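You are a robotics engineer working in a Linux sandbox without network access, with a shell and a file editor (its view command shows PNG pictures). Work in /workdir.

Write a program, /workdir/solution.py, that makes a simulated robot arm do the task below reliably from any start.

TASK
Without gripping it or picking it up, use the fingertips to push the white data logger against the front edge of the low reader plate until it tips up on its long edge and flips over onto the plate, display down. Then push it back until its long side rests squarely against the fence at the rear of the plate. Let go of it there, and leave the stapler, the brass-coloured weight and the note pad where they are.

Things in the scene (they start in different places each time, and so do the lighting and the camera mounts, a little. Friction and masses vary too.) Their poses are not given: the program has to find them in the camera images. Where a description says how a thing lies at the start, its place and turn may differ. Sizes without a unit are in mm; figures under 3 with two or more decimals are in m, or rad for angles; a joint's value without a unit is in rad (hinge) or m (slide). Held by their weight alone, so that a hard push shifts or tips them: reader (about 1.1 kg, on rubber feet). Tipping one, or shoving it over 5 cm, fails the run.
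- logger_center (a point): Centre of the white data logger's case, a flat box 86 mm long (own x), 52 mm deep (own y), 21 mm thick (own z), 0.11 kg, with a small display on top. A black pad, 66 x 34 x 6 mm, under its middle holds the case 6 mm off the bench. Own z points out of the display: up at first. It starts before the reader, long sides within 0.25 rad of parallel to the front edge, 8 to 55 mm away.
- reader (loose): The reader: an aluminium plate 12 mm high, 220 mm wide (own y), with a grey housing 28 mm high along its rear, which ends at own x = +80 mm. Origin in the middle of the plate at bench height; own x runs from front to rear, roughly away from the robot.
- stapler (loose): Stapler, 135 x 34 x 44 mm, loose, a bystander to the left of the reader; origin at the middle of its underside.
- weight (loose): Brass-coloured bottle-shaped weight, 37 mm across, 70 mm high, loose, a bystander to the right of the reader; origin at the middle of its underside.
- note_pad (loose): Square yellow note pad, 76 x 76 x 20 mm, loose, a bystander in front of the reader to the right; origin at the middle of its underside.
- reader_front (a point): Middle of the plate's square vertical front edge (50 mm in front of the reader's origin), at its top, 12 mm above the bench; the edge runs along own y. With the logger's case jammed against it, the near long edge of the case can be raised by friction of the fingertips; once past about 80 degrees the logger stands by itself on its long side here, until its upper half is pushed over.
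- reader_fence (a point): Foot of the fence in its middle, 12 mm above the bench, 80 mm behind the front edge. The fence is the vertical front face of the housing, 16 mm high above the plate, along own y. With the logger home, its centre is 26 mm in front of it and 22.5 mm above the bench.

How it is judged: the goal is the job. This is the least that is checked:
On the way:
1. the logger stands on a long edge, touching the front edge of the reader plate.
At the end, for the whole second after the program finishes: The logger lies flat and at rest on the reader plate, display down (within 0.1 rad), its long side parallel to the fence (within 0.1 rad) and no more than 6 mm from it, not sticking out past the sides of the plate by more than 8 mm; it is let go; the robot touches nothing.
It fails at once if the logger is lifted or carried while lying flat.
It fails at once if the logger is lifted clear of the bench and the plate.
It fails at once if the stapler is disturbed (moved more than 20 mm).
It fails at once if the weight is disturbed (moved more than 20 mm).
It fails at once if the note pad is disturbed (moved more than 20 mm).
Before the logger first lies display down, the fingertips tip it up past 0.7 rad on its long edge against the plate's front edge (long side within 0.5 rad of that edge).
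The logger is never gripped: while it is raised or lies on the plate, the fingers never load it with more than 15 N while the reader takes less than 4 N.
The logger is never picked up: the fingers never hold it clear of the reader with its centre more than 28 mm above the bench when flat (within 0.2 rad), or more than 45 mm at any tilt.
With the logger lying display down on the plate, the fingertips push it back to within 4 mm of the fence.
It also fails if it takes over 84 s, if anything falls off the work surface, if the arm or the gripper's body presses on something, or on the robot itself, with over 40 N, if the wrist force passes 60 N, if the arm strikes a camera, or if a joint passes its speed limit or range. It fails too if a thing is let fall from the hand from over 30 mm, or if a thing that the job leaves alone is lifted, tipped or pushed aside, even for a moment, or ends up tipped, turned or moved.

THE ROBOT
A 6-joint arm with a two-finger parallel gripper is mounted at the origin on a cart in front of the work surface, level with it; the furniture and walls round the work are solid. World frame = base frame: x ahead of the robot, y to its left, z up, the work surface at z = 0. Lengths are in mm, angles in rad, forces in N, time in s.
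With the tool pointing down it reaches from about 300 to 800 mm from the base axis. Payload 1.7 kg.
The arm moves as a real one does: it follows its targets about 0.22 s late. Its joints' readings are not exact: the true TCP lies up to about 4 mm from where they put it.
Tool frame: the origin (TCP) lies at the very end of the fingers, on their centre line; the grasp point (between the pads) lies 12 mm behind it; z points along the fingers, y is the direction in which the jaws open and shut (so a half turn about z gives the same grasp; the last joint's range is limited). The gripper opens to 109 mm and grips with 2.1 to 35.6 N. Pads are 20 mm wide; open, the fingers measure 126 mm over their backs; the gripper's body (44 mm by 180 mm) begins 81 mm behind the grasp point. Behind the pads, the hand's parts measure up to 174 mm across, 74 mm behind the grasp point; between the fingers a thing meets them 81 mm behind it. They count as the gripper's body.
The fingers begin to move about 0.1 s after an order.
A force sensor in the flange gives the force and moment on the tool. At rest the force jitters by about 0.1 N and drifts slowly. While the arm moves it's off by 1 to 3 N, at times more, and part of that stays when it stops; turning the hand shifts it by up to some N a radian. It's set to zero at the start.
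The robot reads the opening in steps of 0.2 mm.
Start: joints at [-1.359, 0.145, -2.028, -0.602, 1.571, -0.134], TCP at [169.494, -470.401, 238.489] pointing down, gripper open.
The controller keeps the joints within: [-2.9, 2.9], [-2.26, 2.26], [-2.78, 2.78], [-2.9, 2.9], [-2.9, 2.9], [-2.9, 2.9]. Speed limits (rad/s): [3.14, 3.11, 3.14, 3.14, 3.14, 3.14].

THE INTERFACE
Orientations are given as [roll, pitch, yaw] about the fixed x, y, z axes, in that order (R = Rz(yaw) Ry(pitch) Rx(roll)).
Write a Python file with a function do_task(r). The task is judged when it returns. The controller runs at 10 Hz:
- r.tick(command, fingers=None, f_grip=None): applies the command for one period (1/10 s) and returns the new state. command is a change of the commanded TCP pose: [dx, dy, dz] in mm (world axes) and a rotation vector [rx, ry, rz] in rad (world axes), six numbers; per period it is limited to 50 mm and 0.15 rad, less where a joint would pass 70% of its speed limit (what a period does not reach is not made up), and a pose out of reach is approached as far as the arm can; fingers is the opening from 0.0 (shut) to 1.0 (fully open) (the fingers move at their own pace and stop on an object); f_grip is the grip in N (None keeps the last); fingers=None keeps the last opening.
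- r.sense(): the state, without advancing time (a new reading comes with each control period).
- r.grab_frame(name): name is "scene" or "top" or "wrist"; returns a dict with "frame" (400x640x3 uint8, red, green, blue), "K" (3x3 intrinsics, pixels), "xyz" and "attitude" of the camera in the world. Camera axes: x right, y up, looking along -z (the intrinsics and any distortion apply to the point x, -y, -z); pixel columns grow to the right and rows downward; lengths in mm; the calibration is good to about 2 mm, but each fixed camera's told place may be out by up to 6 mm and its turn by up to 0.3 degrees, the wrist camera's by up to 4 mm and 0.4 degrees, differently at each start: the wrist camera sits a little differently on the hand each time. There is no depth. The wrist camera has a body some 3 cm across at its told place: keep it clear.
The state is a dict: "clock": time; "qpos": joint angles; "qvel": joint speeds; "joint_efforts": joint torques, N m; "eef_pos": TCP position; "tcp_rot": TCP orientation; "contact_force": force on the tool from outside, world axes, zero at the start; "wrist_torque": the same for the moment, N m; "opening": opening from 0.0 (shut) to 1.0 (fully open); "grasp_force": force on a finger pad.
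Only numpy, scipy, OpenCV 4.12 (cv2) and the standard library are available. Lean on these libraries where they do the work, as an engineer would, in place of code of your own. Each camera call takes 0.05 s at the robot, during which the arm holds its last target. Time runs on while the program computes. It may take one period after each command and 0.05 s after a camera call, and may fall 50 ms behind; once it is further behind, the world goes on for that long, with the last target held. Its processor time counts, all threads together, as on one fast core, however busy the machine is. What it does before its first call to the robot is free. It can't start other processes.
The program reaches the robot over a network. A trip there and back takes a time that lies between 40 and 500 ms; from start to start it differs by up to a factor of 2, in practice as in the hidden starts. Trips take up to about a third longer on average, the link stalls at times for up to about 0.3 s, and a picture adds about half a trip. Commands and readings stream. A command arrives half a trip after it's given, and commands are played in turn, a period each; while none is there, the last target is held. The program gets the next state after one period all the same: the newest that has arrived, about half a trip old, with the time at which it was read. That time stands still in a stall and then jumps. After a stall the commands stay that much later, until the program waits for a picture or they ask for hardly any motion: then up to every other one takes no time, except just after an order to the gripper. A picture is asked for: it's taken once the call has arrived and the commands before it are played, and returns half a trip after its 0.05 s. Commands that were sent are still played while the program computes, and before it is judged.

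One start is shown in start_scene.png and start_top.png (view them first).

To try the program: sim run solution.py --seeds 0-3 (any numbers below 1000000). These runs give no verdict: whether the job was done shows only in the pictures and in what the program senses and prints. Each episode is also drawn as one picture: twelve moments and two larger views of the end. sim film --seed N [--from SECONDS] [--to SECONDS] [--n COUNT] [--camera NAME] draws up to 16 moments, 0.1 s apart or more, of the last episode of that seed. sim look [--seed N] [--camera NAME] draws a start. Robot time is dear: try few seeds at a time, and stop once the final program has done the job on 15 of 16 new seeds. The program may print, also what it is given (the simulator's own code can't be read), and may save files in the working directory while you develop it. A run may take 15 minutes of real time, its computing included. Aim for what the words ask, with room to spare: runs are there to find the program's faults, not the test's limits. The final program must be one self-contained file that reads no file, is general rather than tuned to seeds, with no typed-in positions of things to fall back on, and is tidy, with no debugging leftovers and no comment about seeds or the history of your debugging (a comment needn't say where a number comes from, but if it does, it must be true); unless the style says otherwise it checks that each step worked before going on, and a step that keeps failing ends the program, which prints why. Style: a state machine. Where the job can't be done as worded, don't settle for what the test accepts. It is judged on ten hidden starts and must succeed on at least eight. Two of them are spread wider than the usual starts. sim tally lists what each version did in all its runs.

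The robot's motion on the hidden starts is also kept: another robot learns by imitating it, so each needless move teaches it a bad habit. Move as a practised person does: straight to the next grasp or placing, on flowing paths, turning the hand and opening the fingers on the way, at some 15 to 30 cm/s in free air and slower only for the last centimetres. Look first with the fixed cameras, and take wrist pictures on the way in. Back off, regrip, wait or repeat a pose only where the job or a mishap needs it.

View /workdir/start_scene.png

View /workdir/start_top.png

```bash
cd /workdir; ls -la; sim --help; sim run --help; sim look --help; sim film --help; nproc; python3 -V
```

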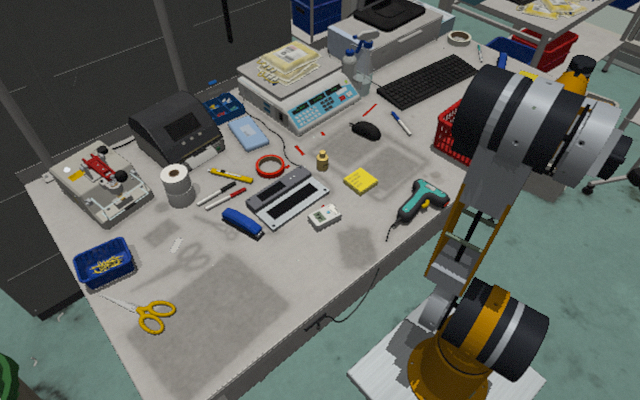

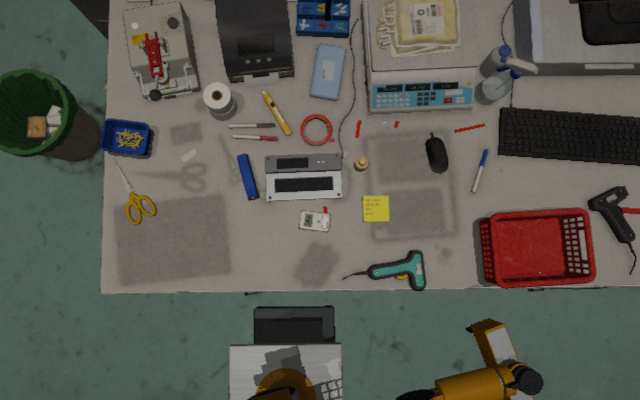

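```text
total 828
drwxr-xr-x  3 agent agent   4096 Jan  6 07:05 .
drwxr-xr-x 23 root  root    4096 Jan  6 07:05 ..
drwxr-xr-x  2 agent agent   4096 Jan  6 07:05 pics
-rw-r--r--  1 agent agent 455011 Jan  1  1970 start_scene.png
-rw-r--r--  1 agent agent 374266 Jan  1  1970 start_top.png
usage: sim [-h] {run,look,film,tally} ...

positional arguments:
  {run,look,film,tally}

options:
  -h, --help            show this help message and exit
usage: sim run [-h] [--seeds SEEDS] [--film] program

positional arguments:
  program

options:
  -h, --help     show this help message and exit
  --seeds SEEDS
  --film
usage: sim look [-h] [--seed SEED] [--camera CAMERA]

options:
  -h, --help       show this help message and exit
  --seed SEED
  --camera CAMERA
usage: sim film [-h] [--seed SEED] [--from START] [--to STOP] [--n N]
                [--camera CAMERA]

options:
  -h, --help       show this help message and exit
  --seed SEED
  --from START
  --to STOP
  --n N
  --camera CAMERA
4
Python 3.13.15
```

```bash
cd /workdir; python3 -c "
import cv2,numpy as np
a=cv2.imread('start_top.png');b=cv2.imread('start_scene.png');print(a.shape)
cv2.imwrite('z.png',np.vstack([cv2.resize(a[135:255,215:415],None,fx=6,fy=6,interpolation=cv2.INTER_CUBIC),cv2.resize(b[135:255,200:400],None,fx=6,fy=6,interpolation=cv2.INTER_CUBIC)]))"; sim look --seed 1 --camera wrist; sim look --seed 1 --camera top; ls pics; sim tally
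```

View /workdir/z.png

```text
(400, 640, 3)
picture: /workdir/pics/look_1.png
picture: /workdir/pics/look_2.png
look_1.png
look_2.png
no runs yet
```

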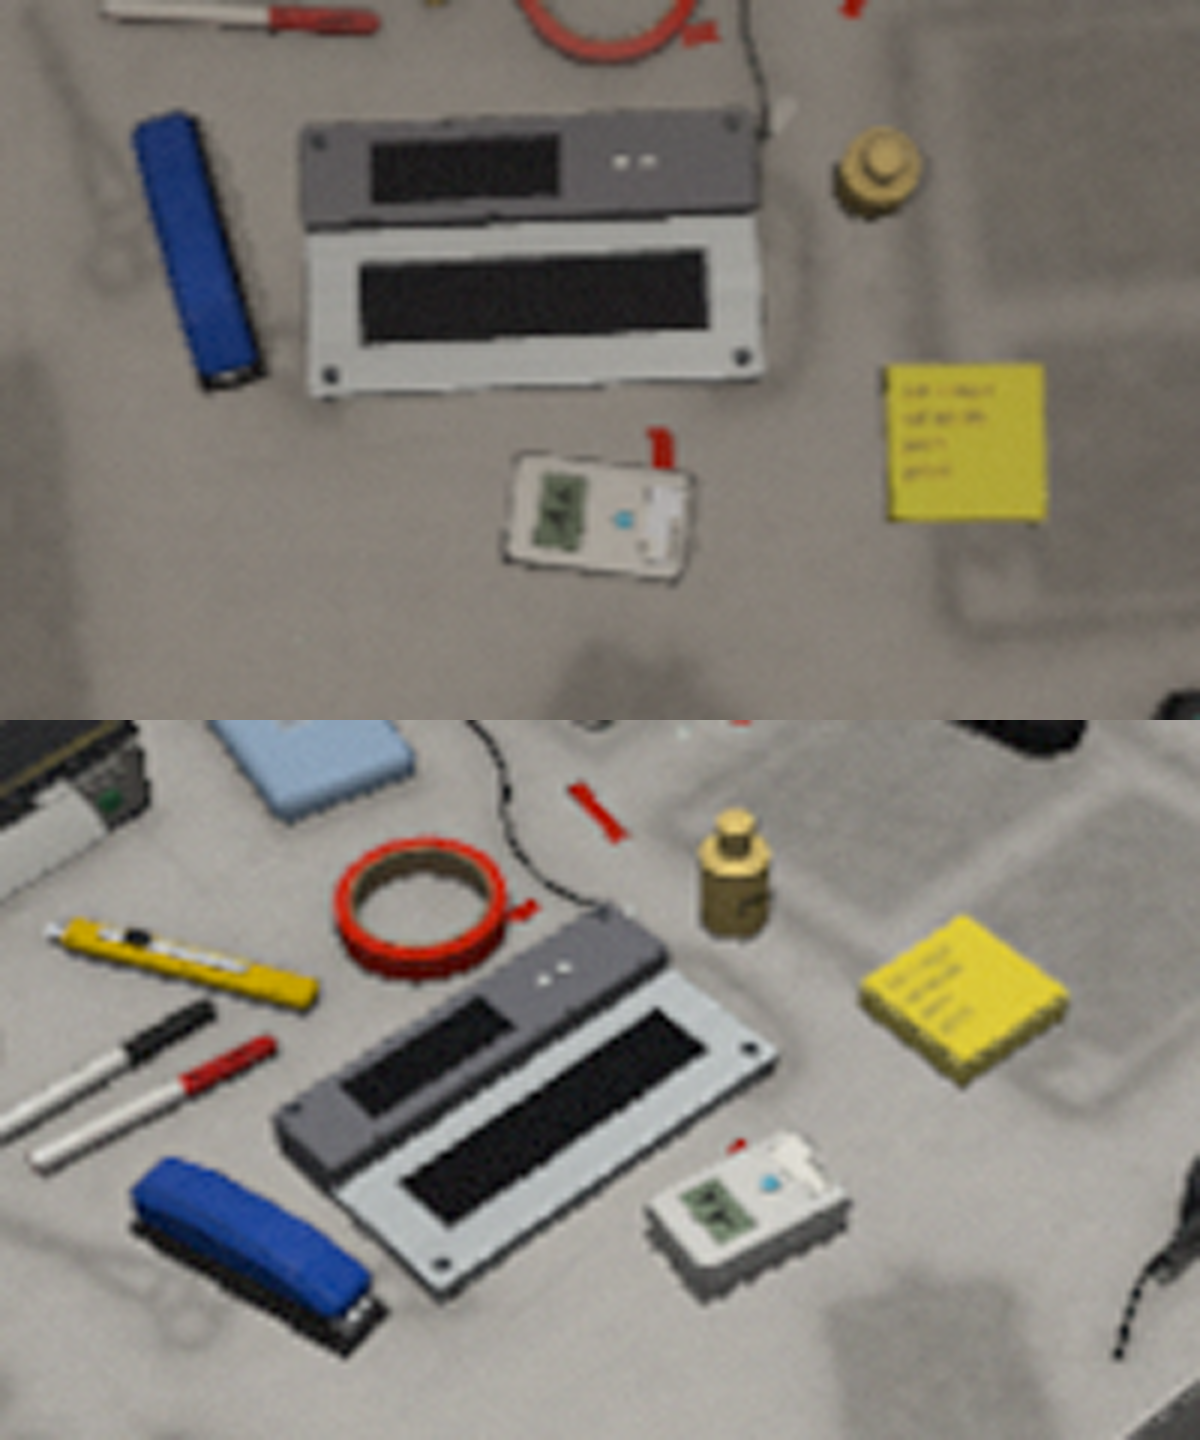

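```bash
cd /workdir; for s in 2 3 4 5 6 7 8 9; do sim look --seed $s --camera top; done; python3 -c "
import cv2,numpy as np
ims=[cv2.imread(f'pics/look_{i}.png') for i in range(2,11)];print(ims[0].shape)
cv2.imwrite('z.png',np.vstack([np.hstack(ims[i*3:i*3+3]) for i in range(3)]))"
```

View /workdir/z.png

View /workdir/pics/look_1.png

```text
picture: /workdir/pics/look_3.png
picture: /workdir/pics/look_4.png
picture: /workdir/pics/look_5.png
picture: /workdir/pics/look_6.png
picture: /workdir/pics/look_7.png
picture: /workdir/pics/look_8.png
picture: /workdir/pics/look_9.png
picture: /workdir/pics/look_10.png
(400, 640, 3)
```

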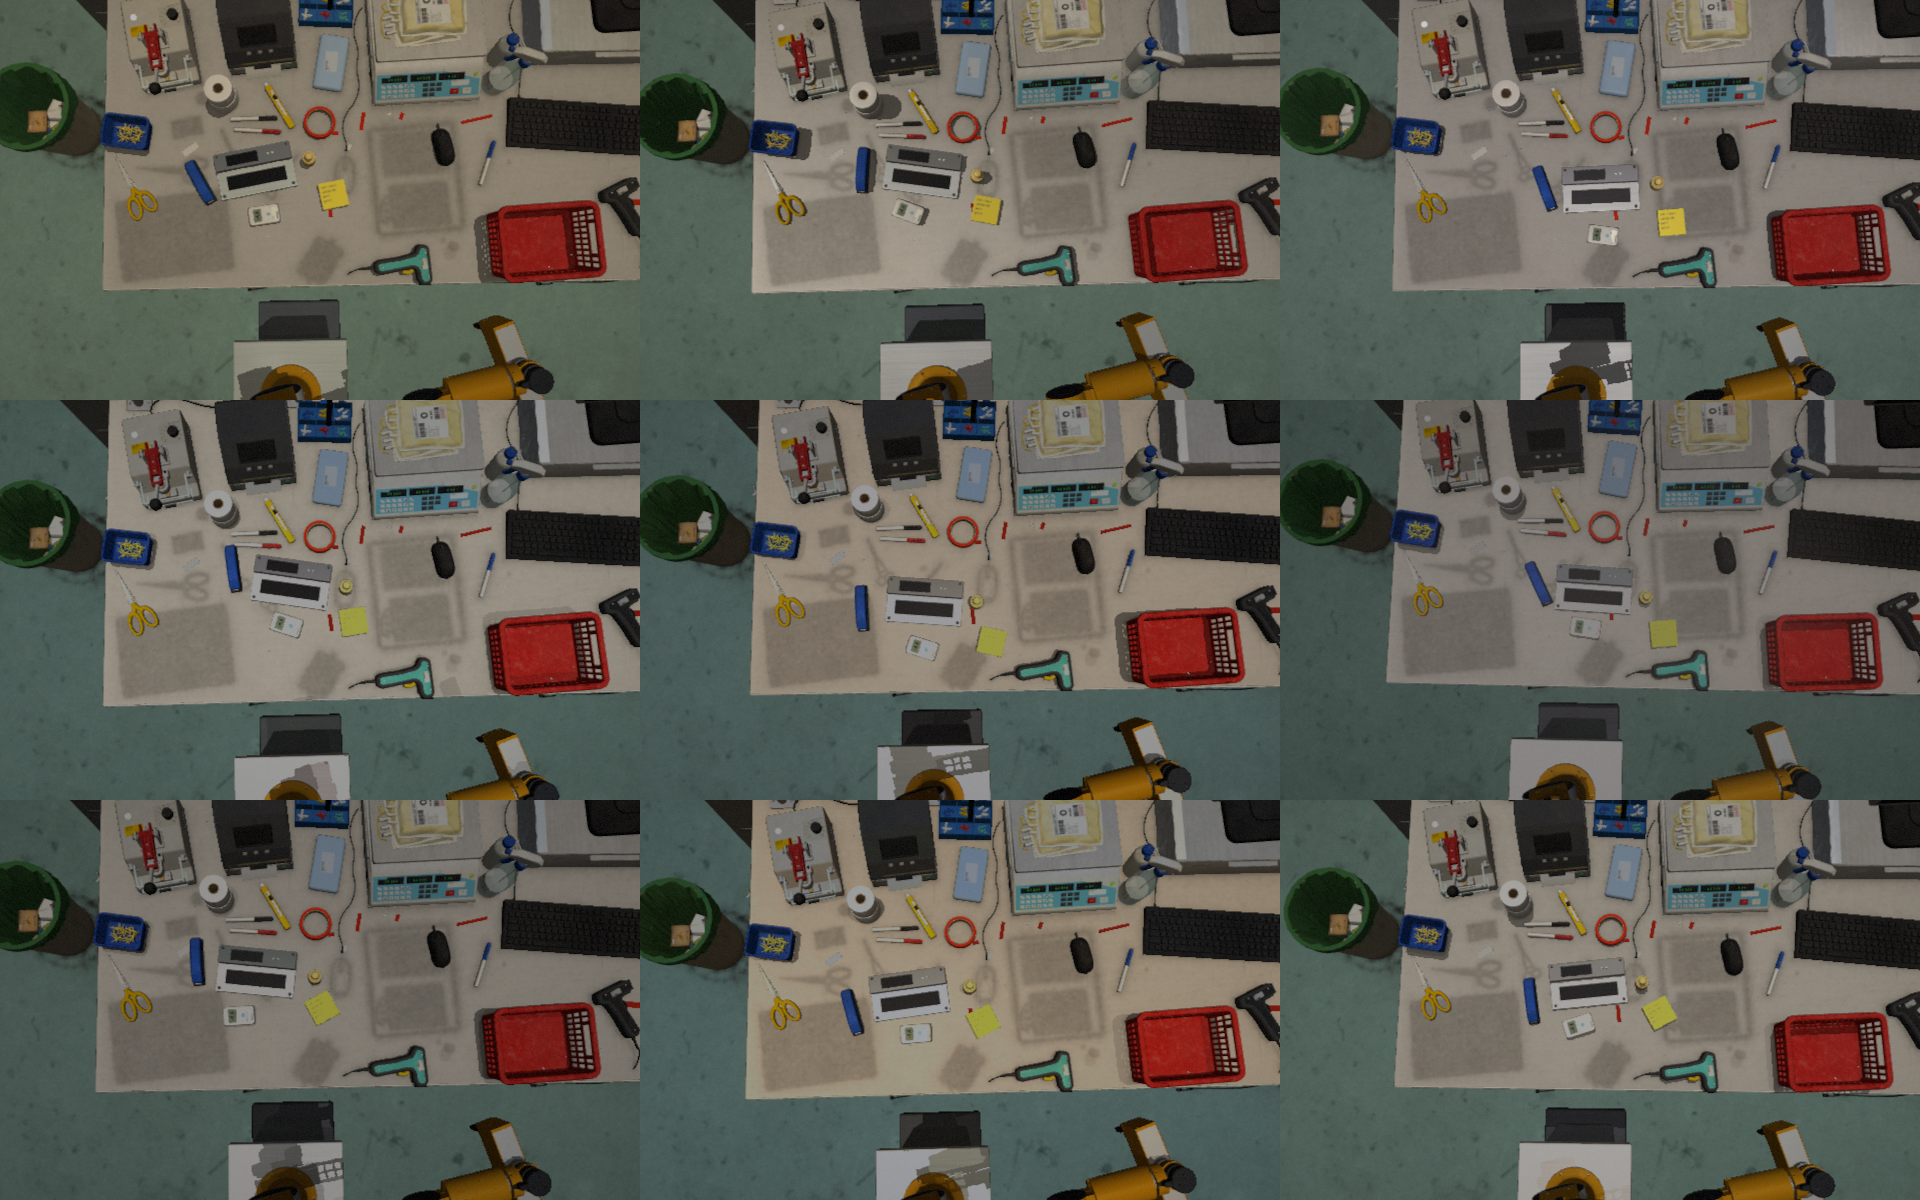

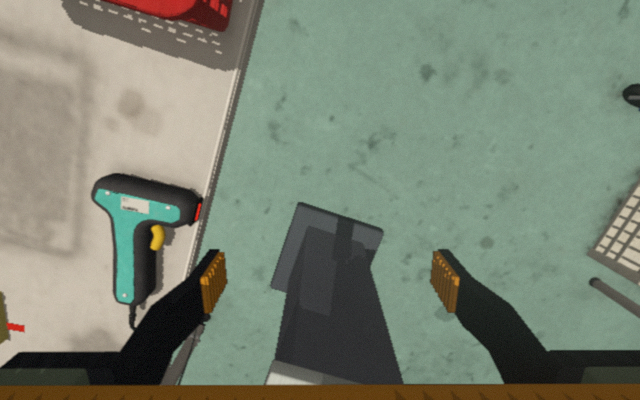

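```bash
mkdir -p /workdir/d; cd /workdir; cat > ex1.py <<'E'
import numpy as np, pickle, time
from scipy.spatial.transform import Rotation as Rot
def do_task(r):
    np.set_printoptions(precision=3,suppress=True,linewidth=200)
    s=r.sense(); print(s)
    fr={}; log=[]
    for n in ('top','scene','wrist'):
        fr[n]=r.grab_frame(n); print(n,{k:v for k,v in fr[n].items() if k!='frame'}, r.sense()['clock'])
    P=np.array(s['eef_pos'],float); R=Rot.from_euler('xyz',s['tcp_rot']); print(R.as_matrix())
    def go(p,Rn,n,f=None,smooth=True):
        nonlocal P,R
        p=np.array(p,float); d=p-P; w=(Rn*R.inv()).as_rotvec(); u0=0
        for i in range(1,n+1):
            t=i/n; u=t*t*(3-2*t) if smooth else t
            s=r.tick(list(d*(u-u0))+list(w*(u-u0)),fingers=f)
            log.append((P+d*u,s)); u0=u
        P=p;R=Rn
    yaw=R.as_euler('xyz')[2]
    R0=Rot.from_euler('z',1.225)*R; print(R0.as_matrix())
    go([440,-20,150],R0,30,0.4); go(P,R,8)
    for n in ('top','scene','wrist'): fr[n+'1']=r.grab_frame(n)
    fr['s1']=r.sense()
    go([440,-20,70],R0,10,0.4); go(P,R,8)
    for n in ('top','scene','wrist'): fr[n+'2']=r.grab_frame(n)
    fr['s2']=r.sense()
    go([390,40,9],R0,12,0.4); go(P,R,8)
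    f0=np.array(r.sense()['contact_force'])
    for i in range(80):
        go(P+[0,0,-0.25],R,1)
        if abs(r.sense()['contact_force'][2]-f0[2])>8: break
    go(P,R,8)
    for n in ('top','scene','wrist'): fr[n+'3']=r.grab_frame(n)
    fr['s3']=r.sense()
    go(P+[4,0,0],R,16,smooth=False); go(P,R,5)
    go(P+[0,0,5],R,10,smooth=False)
    go(P+[0,0,40],R,6)
    pickle.dump((fr,log),open('d/ex1.pkl','wb'))
    for p,s in log[:8]+log[25:40]+log[62:]: print(round(s['clock'],2),p,np.array(s['eef_pos']),np.array(s['contact_force']),round(s['opening'],3))
E
sim run ex1.py --seeds 0
```

```text
seed 0: ran (20.84 s)
  peaks (forces smoothed over 0.04 s; joint_speed as a share of its limit): {'wrist_N': 44.84, 'joint_speed': 0.21}
  printed:
    {'clock': 0.0, 'qpos': array([-1.359,  0.146, -2.029, -0.602,  1.571, -0.134]), 'qvel': array([ 0.001, -0.   , -0.001, -0.001, -0.001, -0.   ]), 'joint_efforts': array([  0.007, -17.202,  12.973,  -3.18 ,  -0.002,   0.004]), 'eef_pos': array([ 169.391, -469.961,  237.678]), 'tcp_rot': array([-3.141,  0.002, -1.225]), 'contact_force': array([0., 0., 0.]), 'wrist_torque': array([-0.   , -0.001,  0.   ]), 'grasp_force': 0.0, 'opening': 1.0003401360544217}
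    top {'K': array([[471.326,   0.   , 318.041],
           [  0.   , 471.326, 205.756],
           [  0.   ,   0.   ,   1.   ]]), 'xyz': array([ 417.154,  -60.43 , 1352.931]), 'attitude': array([ 0.104, -0.002, -1.568])} 0.15
    scene {'K': array([[419.504,   0.   , 312.922],
           [  0.   , 419.504, 199.181],
           [  0.   ,   0.   ,   1.   ]]), 'xyz': array([-48.69 , 404.634, 936.746]), 'attitude': array([ 0.701,  0.018, -2.311])} 0.375
    wrist {'K': array([[336.39 ,   0.   , 322.165],
           [  0.   , 336.39 , 202.449],
           [  0.   ,   0.   ,   1.   ]]), 'xyz': array([ 202.31, -545.17,  400.36]), 'attitude': array([-0.298, -0.   , -2.795])} 0.5917
    [[ 0.339 -0.941 -0.   ]
     [-0.941 -0.339  0.002]
     [-0.002 -0.    -1.   ]]
    [[ 1.     0.    -0.002]
     [ 0.    -1.     0.   ]
     [-0.002 -0.    -1.   ]]
    0.68 [ 170.273 -468.495  237.392] [ 169.388 -469.952  237.661] [-0.044 -0.288  0.162] 1.0
    0.79 [ 172.839 -464.228  236.561] [ 169.402 -469.94   237.66 ] [ 0.114  0.058 -0.018] 1.0
    0.89 [ 176.968 -457.362  235.223] [ 169.377 -469.963  237.667] [ 0.182 -0.196  0.212] 0.911
    0.99 [ 182.541 -448.096  233.417] [ 169.765 -469.099  237.153] [ 0.339  0.109 -0.195] 0.773
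    1.08 [ 189.436 -436.631  231.183] [ 171.567 -465.506  235.989] [-0.92  -0.201 -0.236] 0.641
    1.19 [ 197.535 -423.165  228.559] [ 175.721 -459.236  235.382] [-0.613 -0.091 -0.274] 0.485
    1.27 [ 206.715 -407.9    225.585] [ 180.041 -452.523  234.553] [-1.218 -0.497  0.508] 0.415
    1.39 [ 216.858 -391.035  222.298] [ 187.588 -440.507  232.567] [-1.247  0.6   -1.067] 0.401
    3.2 [426.85  -41.865 154.26 ] [396.476 -88.672 164.715] [-6.677 -2.408 -0.482] 0.401
    3.29 [432.423 -32.599 152.455] [405.032 -74.183 161.932] [-6.217 -2.393 -0.736] 0.401
    3.39 [436.552 -25.733 151.117] [413.365 -60.002 159.161] [-7.241 -2.551 -0.064] 0.401
    3.49 [439.118 -21.467 150.286] [420.581 -47.707 156.765] [-6.949 -1.717 -0.723] 0.401
    3.59 [440. -20. 150.] [427.096 -37.712 154.886] [-6.503 -1.879 -0.66 ] 0.401
    3.69 [440. -20. 150.] [432.723 -30.247 153.262] [-6.848 -2.881 -0.549] 0.401
    3.79 [440. -20. 150.] [436.324 -25.184 151.862] [-6.572 -3.26  -0.069] 0.401
    3.89 [440. -20. 150.] [438.29  -22.441 151.153] [-6.512 -2.738 -0.503] 0.401
    3.99 [440. -20. 150.] [439.245 -21.368 151.015] [-7.195 -2.155  0.15 ] 0.401
    4.08 [440. -20. 150.] [439.672 -20.98  151.015] [-7.13  -2.434 -0.274] 0.401
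    4.17 [440. -20. 150.] [439.889 -20.802 151.007] [-6.932 -2.27  -0.166] 0.401
    4.28 [440. -20. 150.] [440.012 -20.656 150.952] [-6.528 -2.524 -0.638] 0.401
    4.39 [440. -20. 150.] [440.047 -20.57  150.879] [-6.778 -2.749 -0.679] 0.401
    5.14 [440.   -20.   147.76] [440.103 -20.459 150.806] [-6.983 -2.661 -0.725] 0.401
    5.24 [440.   -20.   141.68] [440.074 -20.45  150.746] [-6.991 -2.706 -0.674] 0.401
    8.18 [408.808  17.431  31.946] [427.725  -5.233  55.356] [-6.731 -2.602  0.165] 0.401
    8.27 [402.963  24.444  24.815] [422.716   0.806  49.109] [-6.335 -2.594 -0.083] 0.401
    8.38 [397.812  30.625  18.531] [415.781   9.096  40.54 ] [-7.146 -2.517  0.614] 0.401
    8.47 [393.704  35.556  13.519] [410.213  15.687  33.718] [-6.372 -3.282  0.244] 0.401
    8.57 [390.984  38.819  10.2  ] [404.825  21.996  27.186] [-5.806 -3.2   -0.358] 0.401
    8.68 [390.  40.   9.] [399.047  28.633  20.278] [-5.904 -3.327 -0.479] 0.401
    8.75 [390.  40.   9.] [395.648  32.463  16.277] [-5.672 -2.267 -0.48 ] 0.401
    8.87 [390.  40.   9.] [391.832  36.704  11.825] [-6.697 -2.578 -0.526] 0.401
    8.97 [390.  40.   9.] [390.522  38.529  10.249] [-6.448 -4.068  0.158] 0.401
    9.07 [390.  40.   9.] [390.509  39.083  10.24 ] [-6.985 -3.779  0.014] 0.401
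    9.18 [390.  40.   9.] [390.558  39.265  10.349] [-6.844 -3.356  0.187] 0.401
    9.26 [390.  40.   9.] [390.493  39.349  10.288] [-7.02  -3.435  0.281] 0.401
    9.37 [390.  40.   9.] [390.378  39.429  10.137] [-6.065 -3.172 -0.094] 0.401
    9.45 [390.  40.   9.] [390.274  39.466  10.019] [-6.617 -3.16  -0.17 ] 0.401
    9.57 [390.    40.     8.75] [390.199  39.51    9.929] [-6.436 -3.288  0.014] 0.401
    9.68 [390.   40.    8.5] [390.157  39.528   9.881] [-6.772 -3.762 -0.046] 0.401
    9.78 [390.    40.     8.25] [390.144  39.545   9.79 ] [-6.692 -3.742  0.115] 0.401
    9.87 [390.  40.   8.] [390.071  39.55    9.599] [-6.504 -3.498 -0.134] 0.401
    9.97 [390.    40.     7.75] [389.977  39.574   9.313] [-6.79  -3.83   0.608] 0.401
    10.07 [390.   40.    7.5] [389.869  39.573   9.033] [-6.905 -3.295  0.529] 0.401
    10.18 [390.    40.     7.25] [389.783  39.577   8.781] [-6.053 -3.138  0.441] 0.401
    10.28 [390.  40.   7.] [389.714  39.585   8.533] [-6.189 -3.642  0.375] 0.401
    10.38 [390.    40.     6.75] [389.63   39.594   8.263] [-6.178 -3.141  0.63 ] 0.401
    10.47 [390.   40.    6.5] [389.534  39.602   8.001] [-5.885 -2.512  0.422] 0.401
    10.58 [390.    40.     6.25] [389.423  39.612   7.696] [-6.304 -2.753  0.242] 0.401
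    10.68 [390.  40.   6.] [389.363  39.621   7.46 ] [-6.229 -2.811  0.523] 0.401
    10.78 [390.    40.     5.75] [389.246  39.619   7.164] [-6.431 -2.64   0.63 ] 0.401
    10.87 [390.   40.    5.5] [389.189  39.626   6.941] [-6.468 -2.598  0.801] 0.401
    10.97 [390.    40.     5.25] [389.088  39.639   6.643] [-6.36  -2.872  0.275] 0.401
    11.07 [390.  40.   5.] [389.545  39.604   6.494] [-6.857 -2.545 -0.352] 0.401
    11.18 [390.    40.     4.75] [389.847  39.571   6.3  ] [-6.794 -2.814 -0.54 ] 0.401
    11.28 [390.   40.    4.5] [389.939  39.57    6.06 ] [-7.133 -3.067 -0.622] 0.401
    11.38 [390.    40.     4.25] [389.994  39.567   5.842] [-7.364 -3.171 -0.607] 0.401
    11.47 [390.  40.   4.] [390.043  39.563   5.615] [-6.998 -2.744 -0.934] 0.401
    11.57 [390.    40.     3.75] [390.074  39.561   5.377] [-6.906 -2.611 -0.326] 0.401
    11.68 [390.   40.    3.5] [390.087  39.56    5.118] [-7.041 -3.076 -0.209] 0.401
    11.77 [390.    40.     3.25] [390.082  39.567   4.881] [-6.659 -2.856 -0.227] 0.401
    11.87 [390.  40.   3.] [390.082  39.569   4.636] [-6.762 -2.831 -0.272] 0.401
    11.97 [390.    40.     2.75] [390.103  39.563   4.393] [-6.096 -2.385 -0.409] 0.401
    12.07 [390.   40.    2.5] [390.101  39.554   4.151] [-5.787 -3.111 -0.463] 0.401
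    12.16 [390.    40.     2.25] [390.113  39.551   3.92 ] [-6.165 -2.392 -0.303] 0.401
    12.28 [390.  40.   2.] [390.112  39.56    3.625] [-6.593 -2.535 -0.345] 0.401
    12.38 [390.    40.     1.75] [390.098  39.556   3.376] [-6.787 -2.095 -0.078] 0.401
    12.47 [390.   40.    1.5] [390.112  39.563   3.127] [-6.668 -2.268  0.368] 0.401
    12.57 [390.    40.     1.25] [390.129  39.556   2.884] [-6.22  -2.215  0.344] 0.401
    12.68 [390.  40.   1.] [390.1    39.552   2.616] [-6.321 -2.329 -0.092] 0.401
    12.77 [390.    40.     0.75] [390.096  39.57    2.391] [-6.101 -2.164  0.18 ] 0.401
    12.87 [390.   40.    0.5] [390.117  39.563   2.142] [-6.151 -2.419  0.253] 0.401
    12.97 [390.    40.     0.25] [390.106  39.558   1.898] [-6.042 -2.898  0.562] 0.401
    13.07 [390.  40.   0.] [390.097  39.568   1.644] [-5.547 -2.469  0.435] 0.401
    13.18 [390.    40.    -0.25] [390.102  39.556   1.371] [-6.148 -2.483  0.326] 0.401
    13.28 [390.   40.   -0.5] [390.1    39.556   1.122] [-6.281 -3.031 -0.167] 0.401
    13.37 [390.    40.    -0.75] [390.096  39.55    0.888] [-6.818 -2.863  0.447] 0.401
    13.47 [390.  40.  -1.] [390.107  39.56    0.628] [-7.305 -2.764  0.24 ] 0.401
    13.57 [390.    40.    -1.25] [390.099  39.558   0.367] [-6.914 -2.811  0.106] 0.401
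    13.67 [390.   40.   -1.5] [390.099  39.568   0.143] [-6.643 -2.742  0.107] 0.401
    13.77 [390.    40.    -1.75] [390.094  39.572  -0.105] [-6.547 -2.729  0.164] 0.401
    13.87 [390.  40.  -2.] [390.103  39.566  -0.355] [-6.817 -2.594  0.528] 0.401
    13.97 [390.    40.    -2.25] [390.108  39.556  -0.628] [-7.447 -2.435  0.834] 0.401
    14.07 [390.   40.   -2.5] [390.094  39.555  -0.877] [-6.798 -2.255  0.217] 0.401
    14.18 [390.    40.    -2.75] [390.098  39.561  -1.119] [-7.188 -2.183  0.926] 0.401
    14.28 [390.  40.  -3.] [390.142  39.565  -1.171] [-13.442  -2.503   9.406] 0.401
    14.38 [390.  40.  -3.] [390.227  39.57   -1.183] [-15.368  -2.252  12.345] 0.401
    14.47 [390.  40.  -3.] [390.278  39.56   -1.21 ] [-21.465  -2.274  20.376] 0.401
    14.57 [390.  40.  -3.] [390.275  39.56   -1.227] [-25.314  -2.218  25.059] 0.401
    14.68 [390.  40.  -3.] [390.289  39.55   -1.233] [-26.969  -2.053  26.34 ] 0.401
    14.77 [390.  40.  -3.] [390.487  39.538  -1.196] [-17.626  -2.232  17.629] 0.401
    14.88 [390.  40.  -3.] [390.488  39.544  -1.197] [-19.021  -2.248  19.   ] 0.401
    14.97 [390.  40.  -3.] [390.476  39.562  -1.213] [-19.113  -2.41   19.119] 0.401
    15.06 [390.  40.  -3.] [390.478  39.55   -1.203] [-19.027  -1.841  18.817] 0.401
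    15.8 [390.25  40.    -3.  ] [390.472  39.545  -1.21 ] [-19.154  -2.326  18.862] 0.401
    15.92 [390.5  40.   -3. ] [390.502  39.555  -1.19 ] [-19.173  -2.503  18.967] 0.401
    16.0 [390.75  40.    -3.  ] [390.49   39.546  -1.2  ] [-18.822  -2.346  19.   ] 0.401
    16.11 [391.  40.  -3.] [390.494  39.537  -1.21 ] [-19.142  -2.448  18.686] 0.401
    16.21 [391.25  40.    -3.  ] [390.485  39.549  -1.199] [-19.268  -2.328  18.875] 0.401
    16.31 [391.5  40.   -3. ] [390.475  39.542  -1.207] [-19.137  -2.654  19.007] 0.401
    16.4 [391.75  40.    -3.  ] [390.499  39.545  -1.212] [-21.659  -2.811  20.057] 0.401
    16.51 [392.  40.  -3.] [390.959  39.617  -1.153] [-12.163  -2.488   7.364] 0.399
    16.61 [392.25  40.    -3.  ] [393.116  39.472  -0.851] [-6.467 -2.19  -0.4  ] 0.401
    16.7 [392.5  40.   -3. ] [393.137  39.471  -1.158] [-10.258  -2.397   9.793] 0.401
    16.81 [392.75  40.    -3.  ] [393.151  39.471  -1.195] [-13.427  -2.094  15.126] 0.401
    16.88 [393.  40.  -3.] [393.149  39.475  -1.209] [-14.478  -2.506  18.841] 0.401
    17.0 [393.25  40.    -3.  ] [393.158  39.466  -1.231] [-17.79   -2.579  25.073] 0.401
    17.08 [393.5  40.   -3. ] [393.18   39.456  -1.243] [-19.902  -2.298  29.671] 0.401
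    17.21 [393.75  40.    -3.  ] [393.166  39.467  -1.271] [-21.86   -2.155  31.694] 0.401
    17.31 [394.  40.  -3.] [393.198  39.473  -1.254] [-23.793  -3.447  33.111] 0.401
    17.4 [394.  40.  -3.] [393.21   39.487  -1.263] [-25.46   -4.855  35.213] 0.401
    17.51 [394.  40.  -3.] [393.196  39.485  -1.285] [-26.936  -5.336  36.888] 0.401
    17.61 [394.  40.  -3.] [393.23   39.483  -1.267] [-28.262  -4.539  37.706] 0.401
    17.7 [394.  40.  -3.] [393.199  39.471  -1.282] [-28.376  -4.851  37.987] 0.401
    17.81 [394.  40.  -3.] [393.219  39.467  -1.277] [-28.784  -4.65   38.134] 0.401
    17.91 [394.   40.   -2.5] [393.224  39.485  -1.285] [-28.985  -4.794  38.3  ] 0.401
    18.01 [394.  40.  -2.] [393.226  39.49   -1.268] [-28.812  -4.919  38.708] 0.401
    18.11 [394.   40.   -1.5] [393.2    39.476  -1.268] [-27.362  -4.722  36.132] 0.401
    18.21 [394.  40.  -1.] [393.189  39.476  -1.251] [-25.116  -4.795  30.472] 0.401
    18.31 [394.   40.   -0.5] [393.208  39.488  -1.218] [-21.2    -5.472  24.218] 0.399
    18.38 [394.  40.   0.] [393.19   39.499  -1.209] [-19.009  -5.176  19.694] 0.399
    18.5 [394.   40.    0.5] [393.193  39.48   -1.171] [-14.311  -5.809  11.252] 0.399
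    18.61 [394.  40.   1.] [393.295  39.552  -1.131] [-7.993 -3.566  0.816] 0.399
    18.69 [394.   40.    1.5] [393.49   39.54   -0.975] [-7.27  -2.822 -0.648] 0.401
    18.8 [394.  40.   2.] [393.882  39.515   0.056] [-7.033 -2.352 -0.788] 0.401
    18.88 [394.     40.      4.963] [394.365  39.489   1.029] [-5.907 -3.107 -0.389] 0.401
    19.01 [394.    40.    12.37] [394.821  39.458   2.112] [-6.705 -3.132 -1.043] 0.401
    19.11 [394.  40.  22.] [395.047  39.433   3.056] [-6.181 -2.71  -0.462] 0.401
    19.21 [394.    40.    31.63] [395.438  39.397   5.706] [-6.305 -2.143 -0.883] 0.401
    19.31 [394.     40.     39.037] [394.979  39.437  11.394] [-7.704 -2.81  -1.495] 0.401
    19.4 [394.  40.  42.] [395.26   39.436  19.024] [-6.729 -3.26  -1.457] 0.401
seed 0 drawn, picture: /workdir/pics/film_1_0.png
1 run
```

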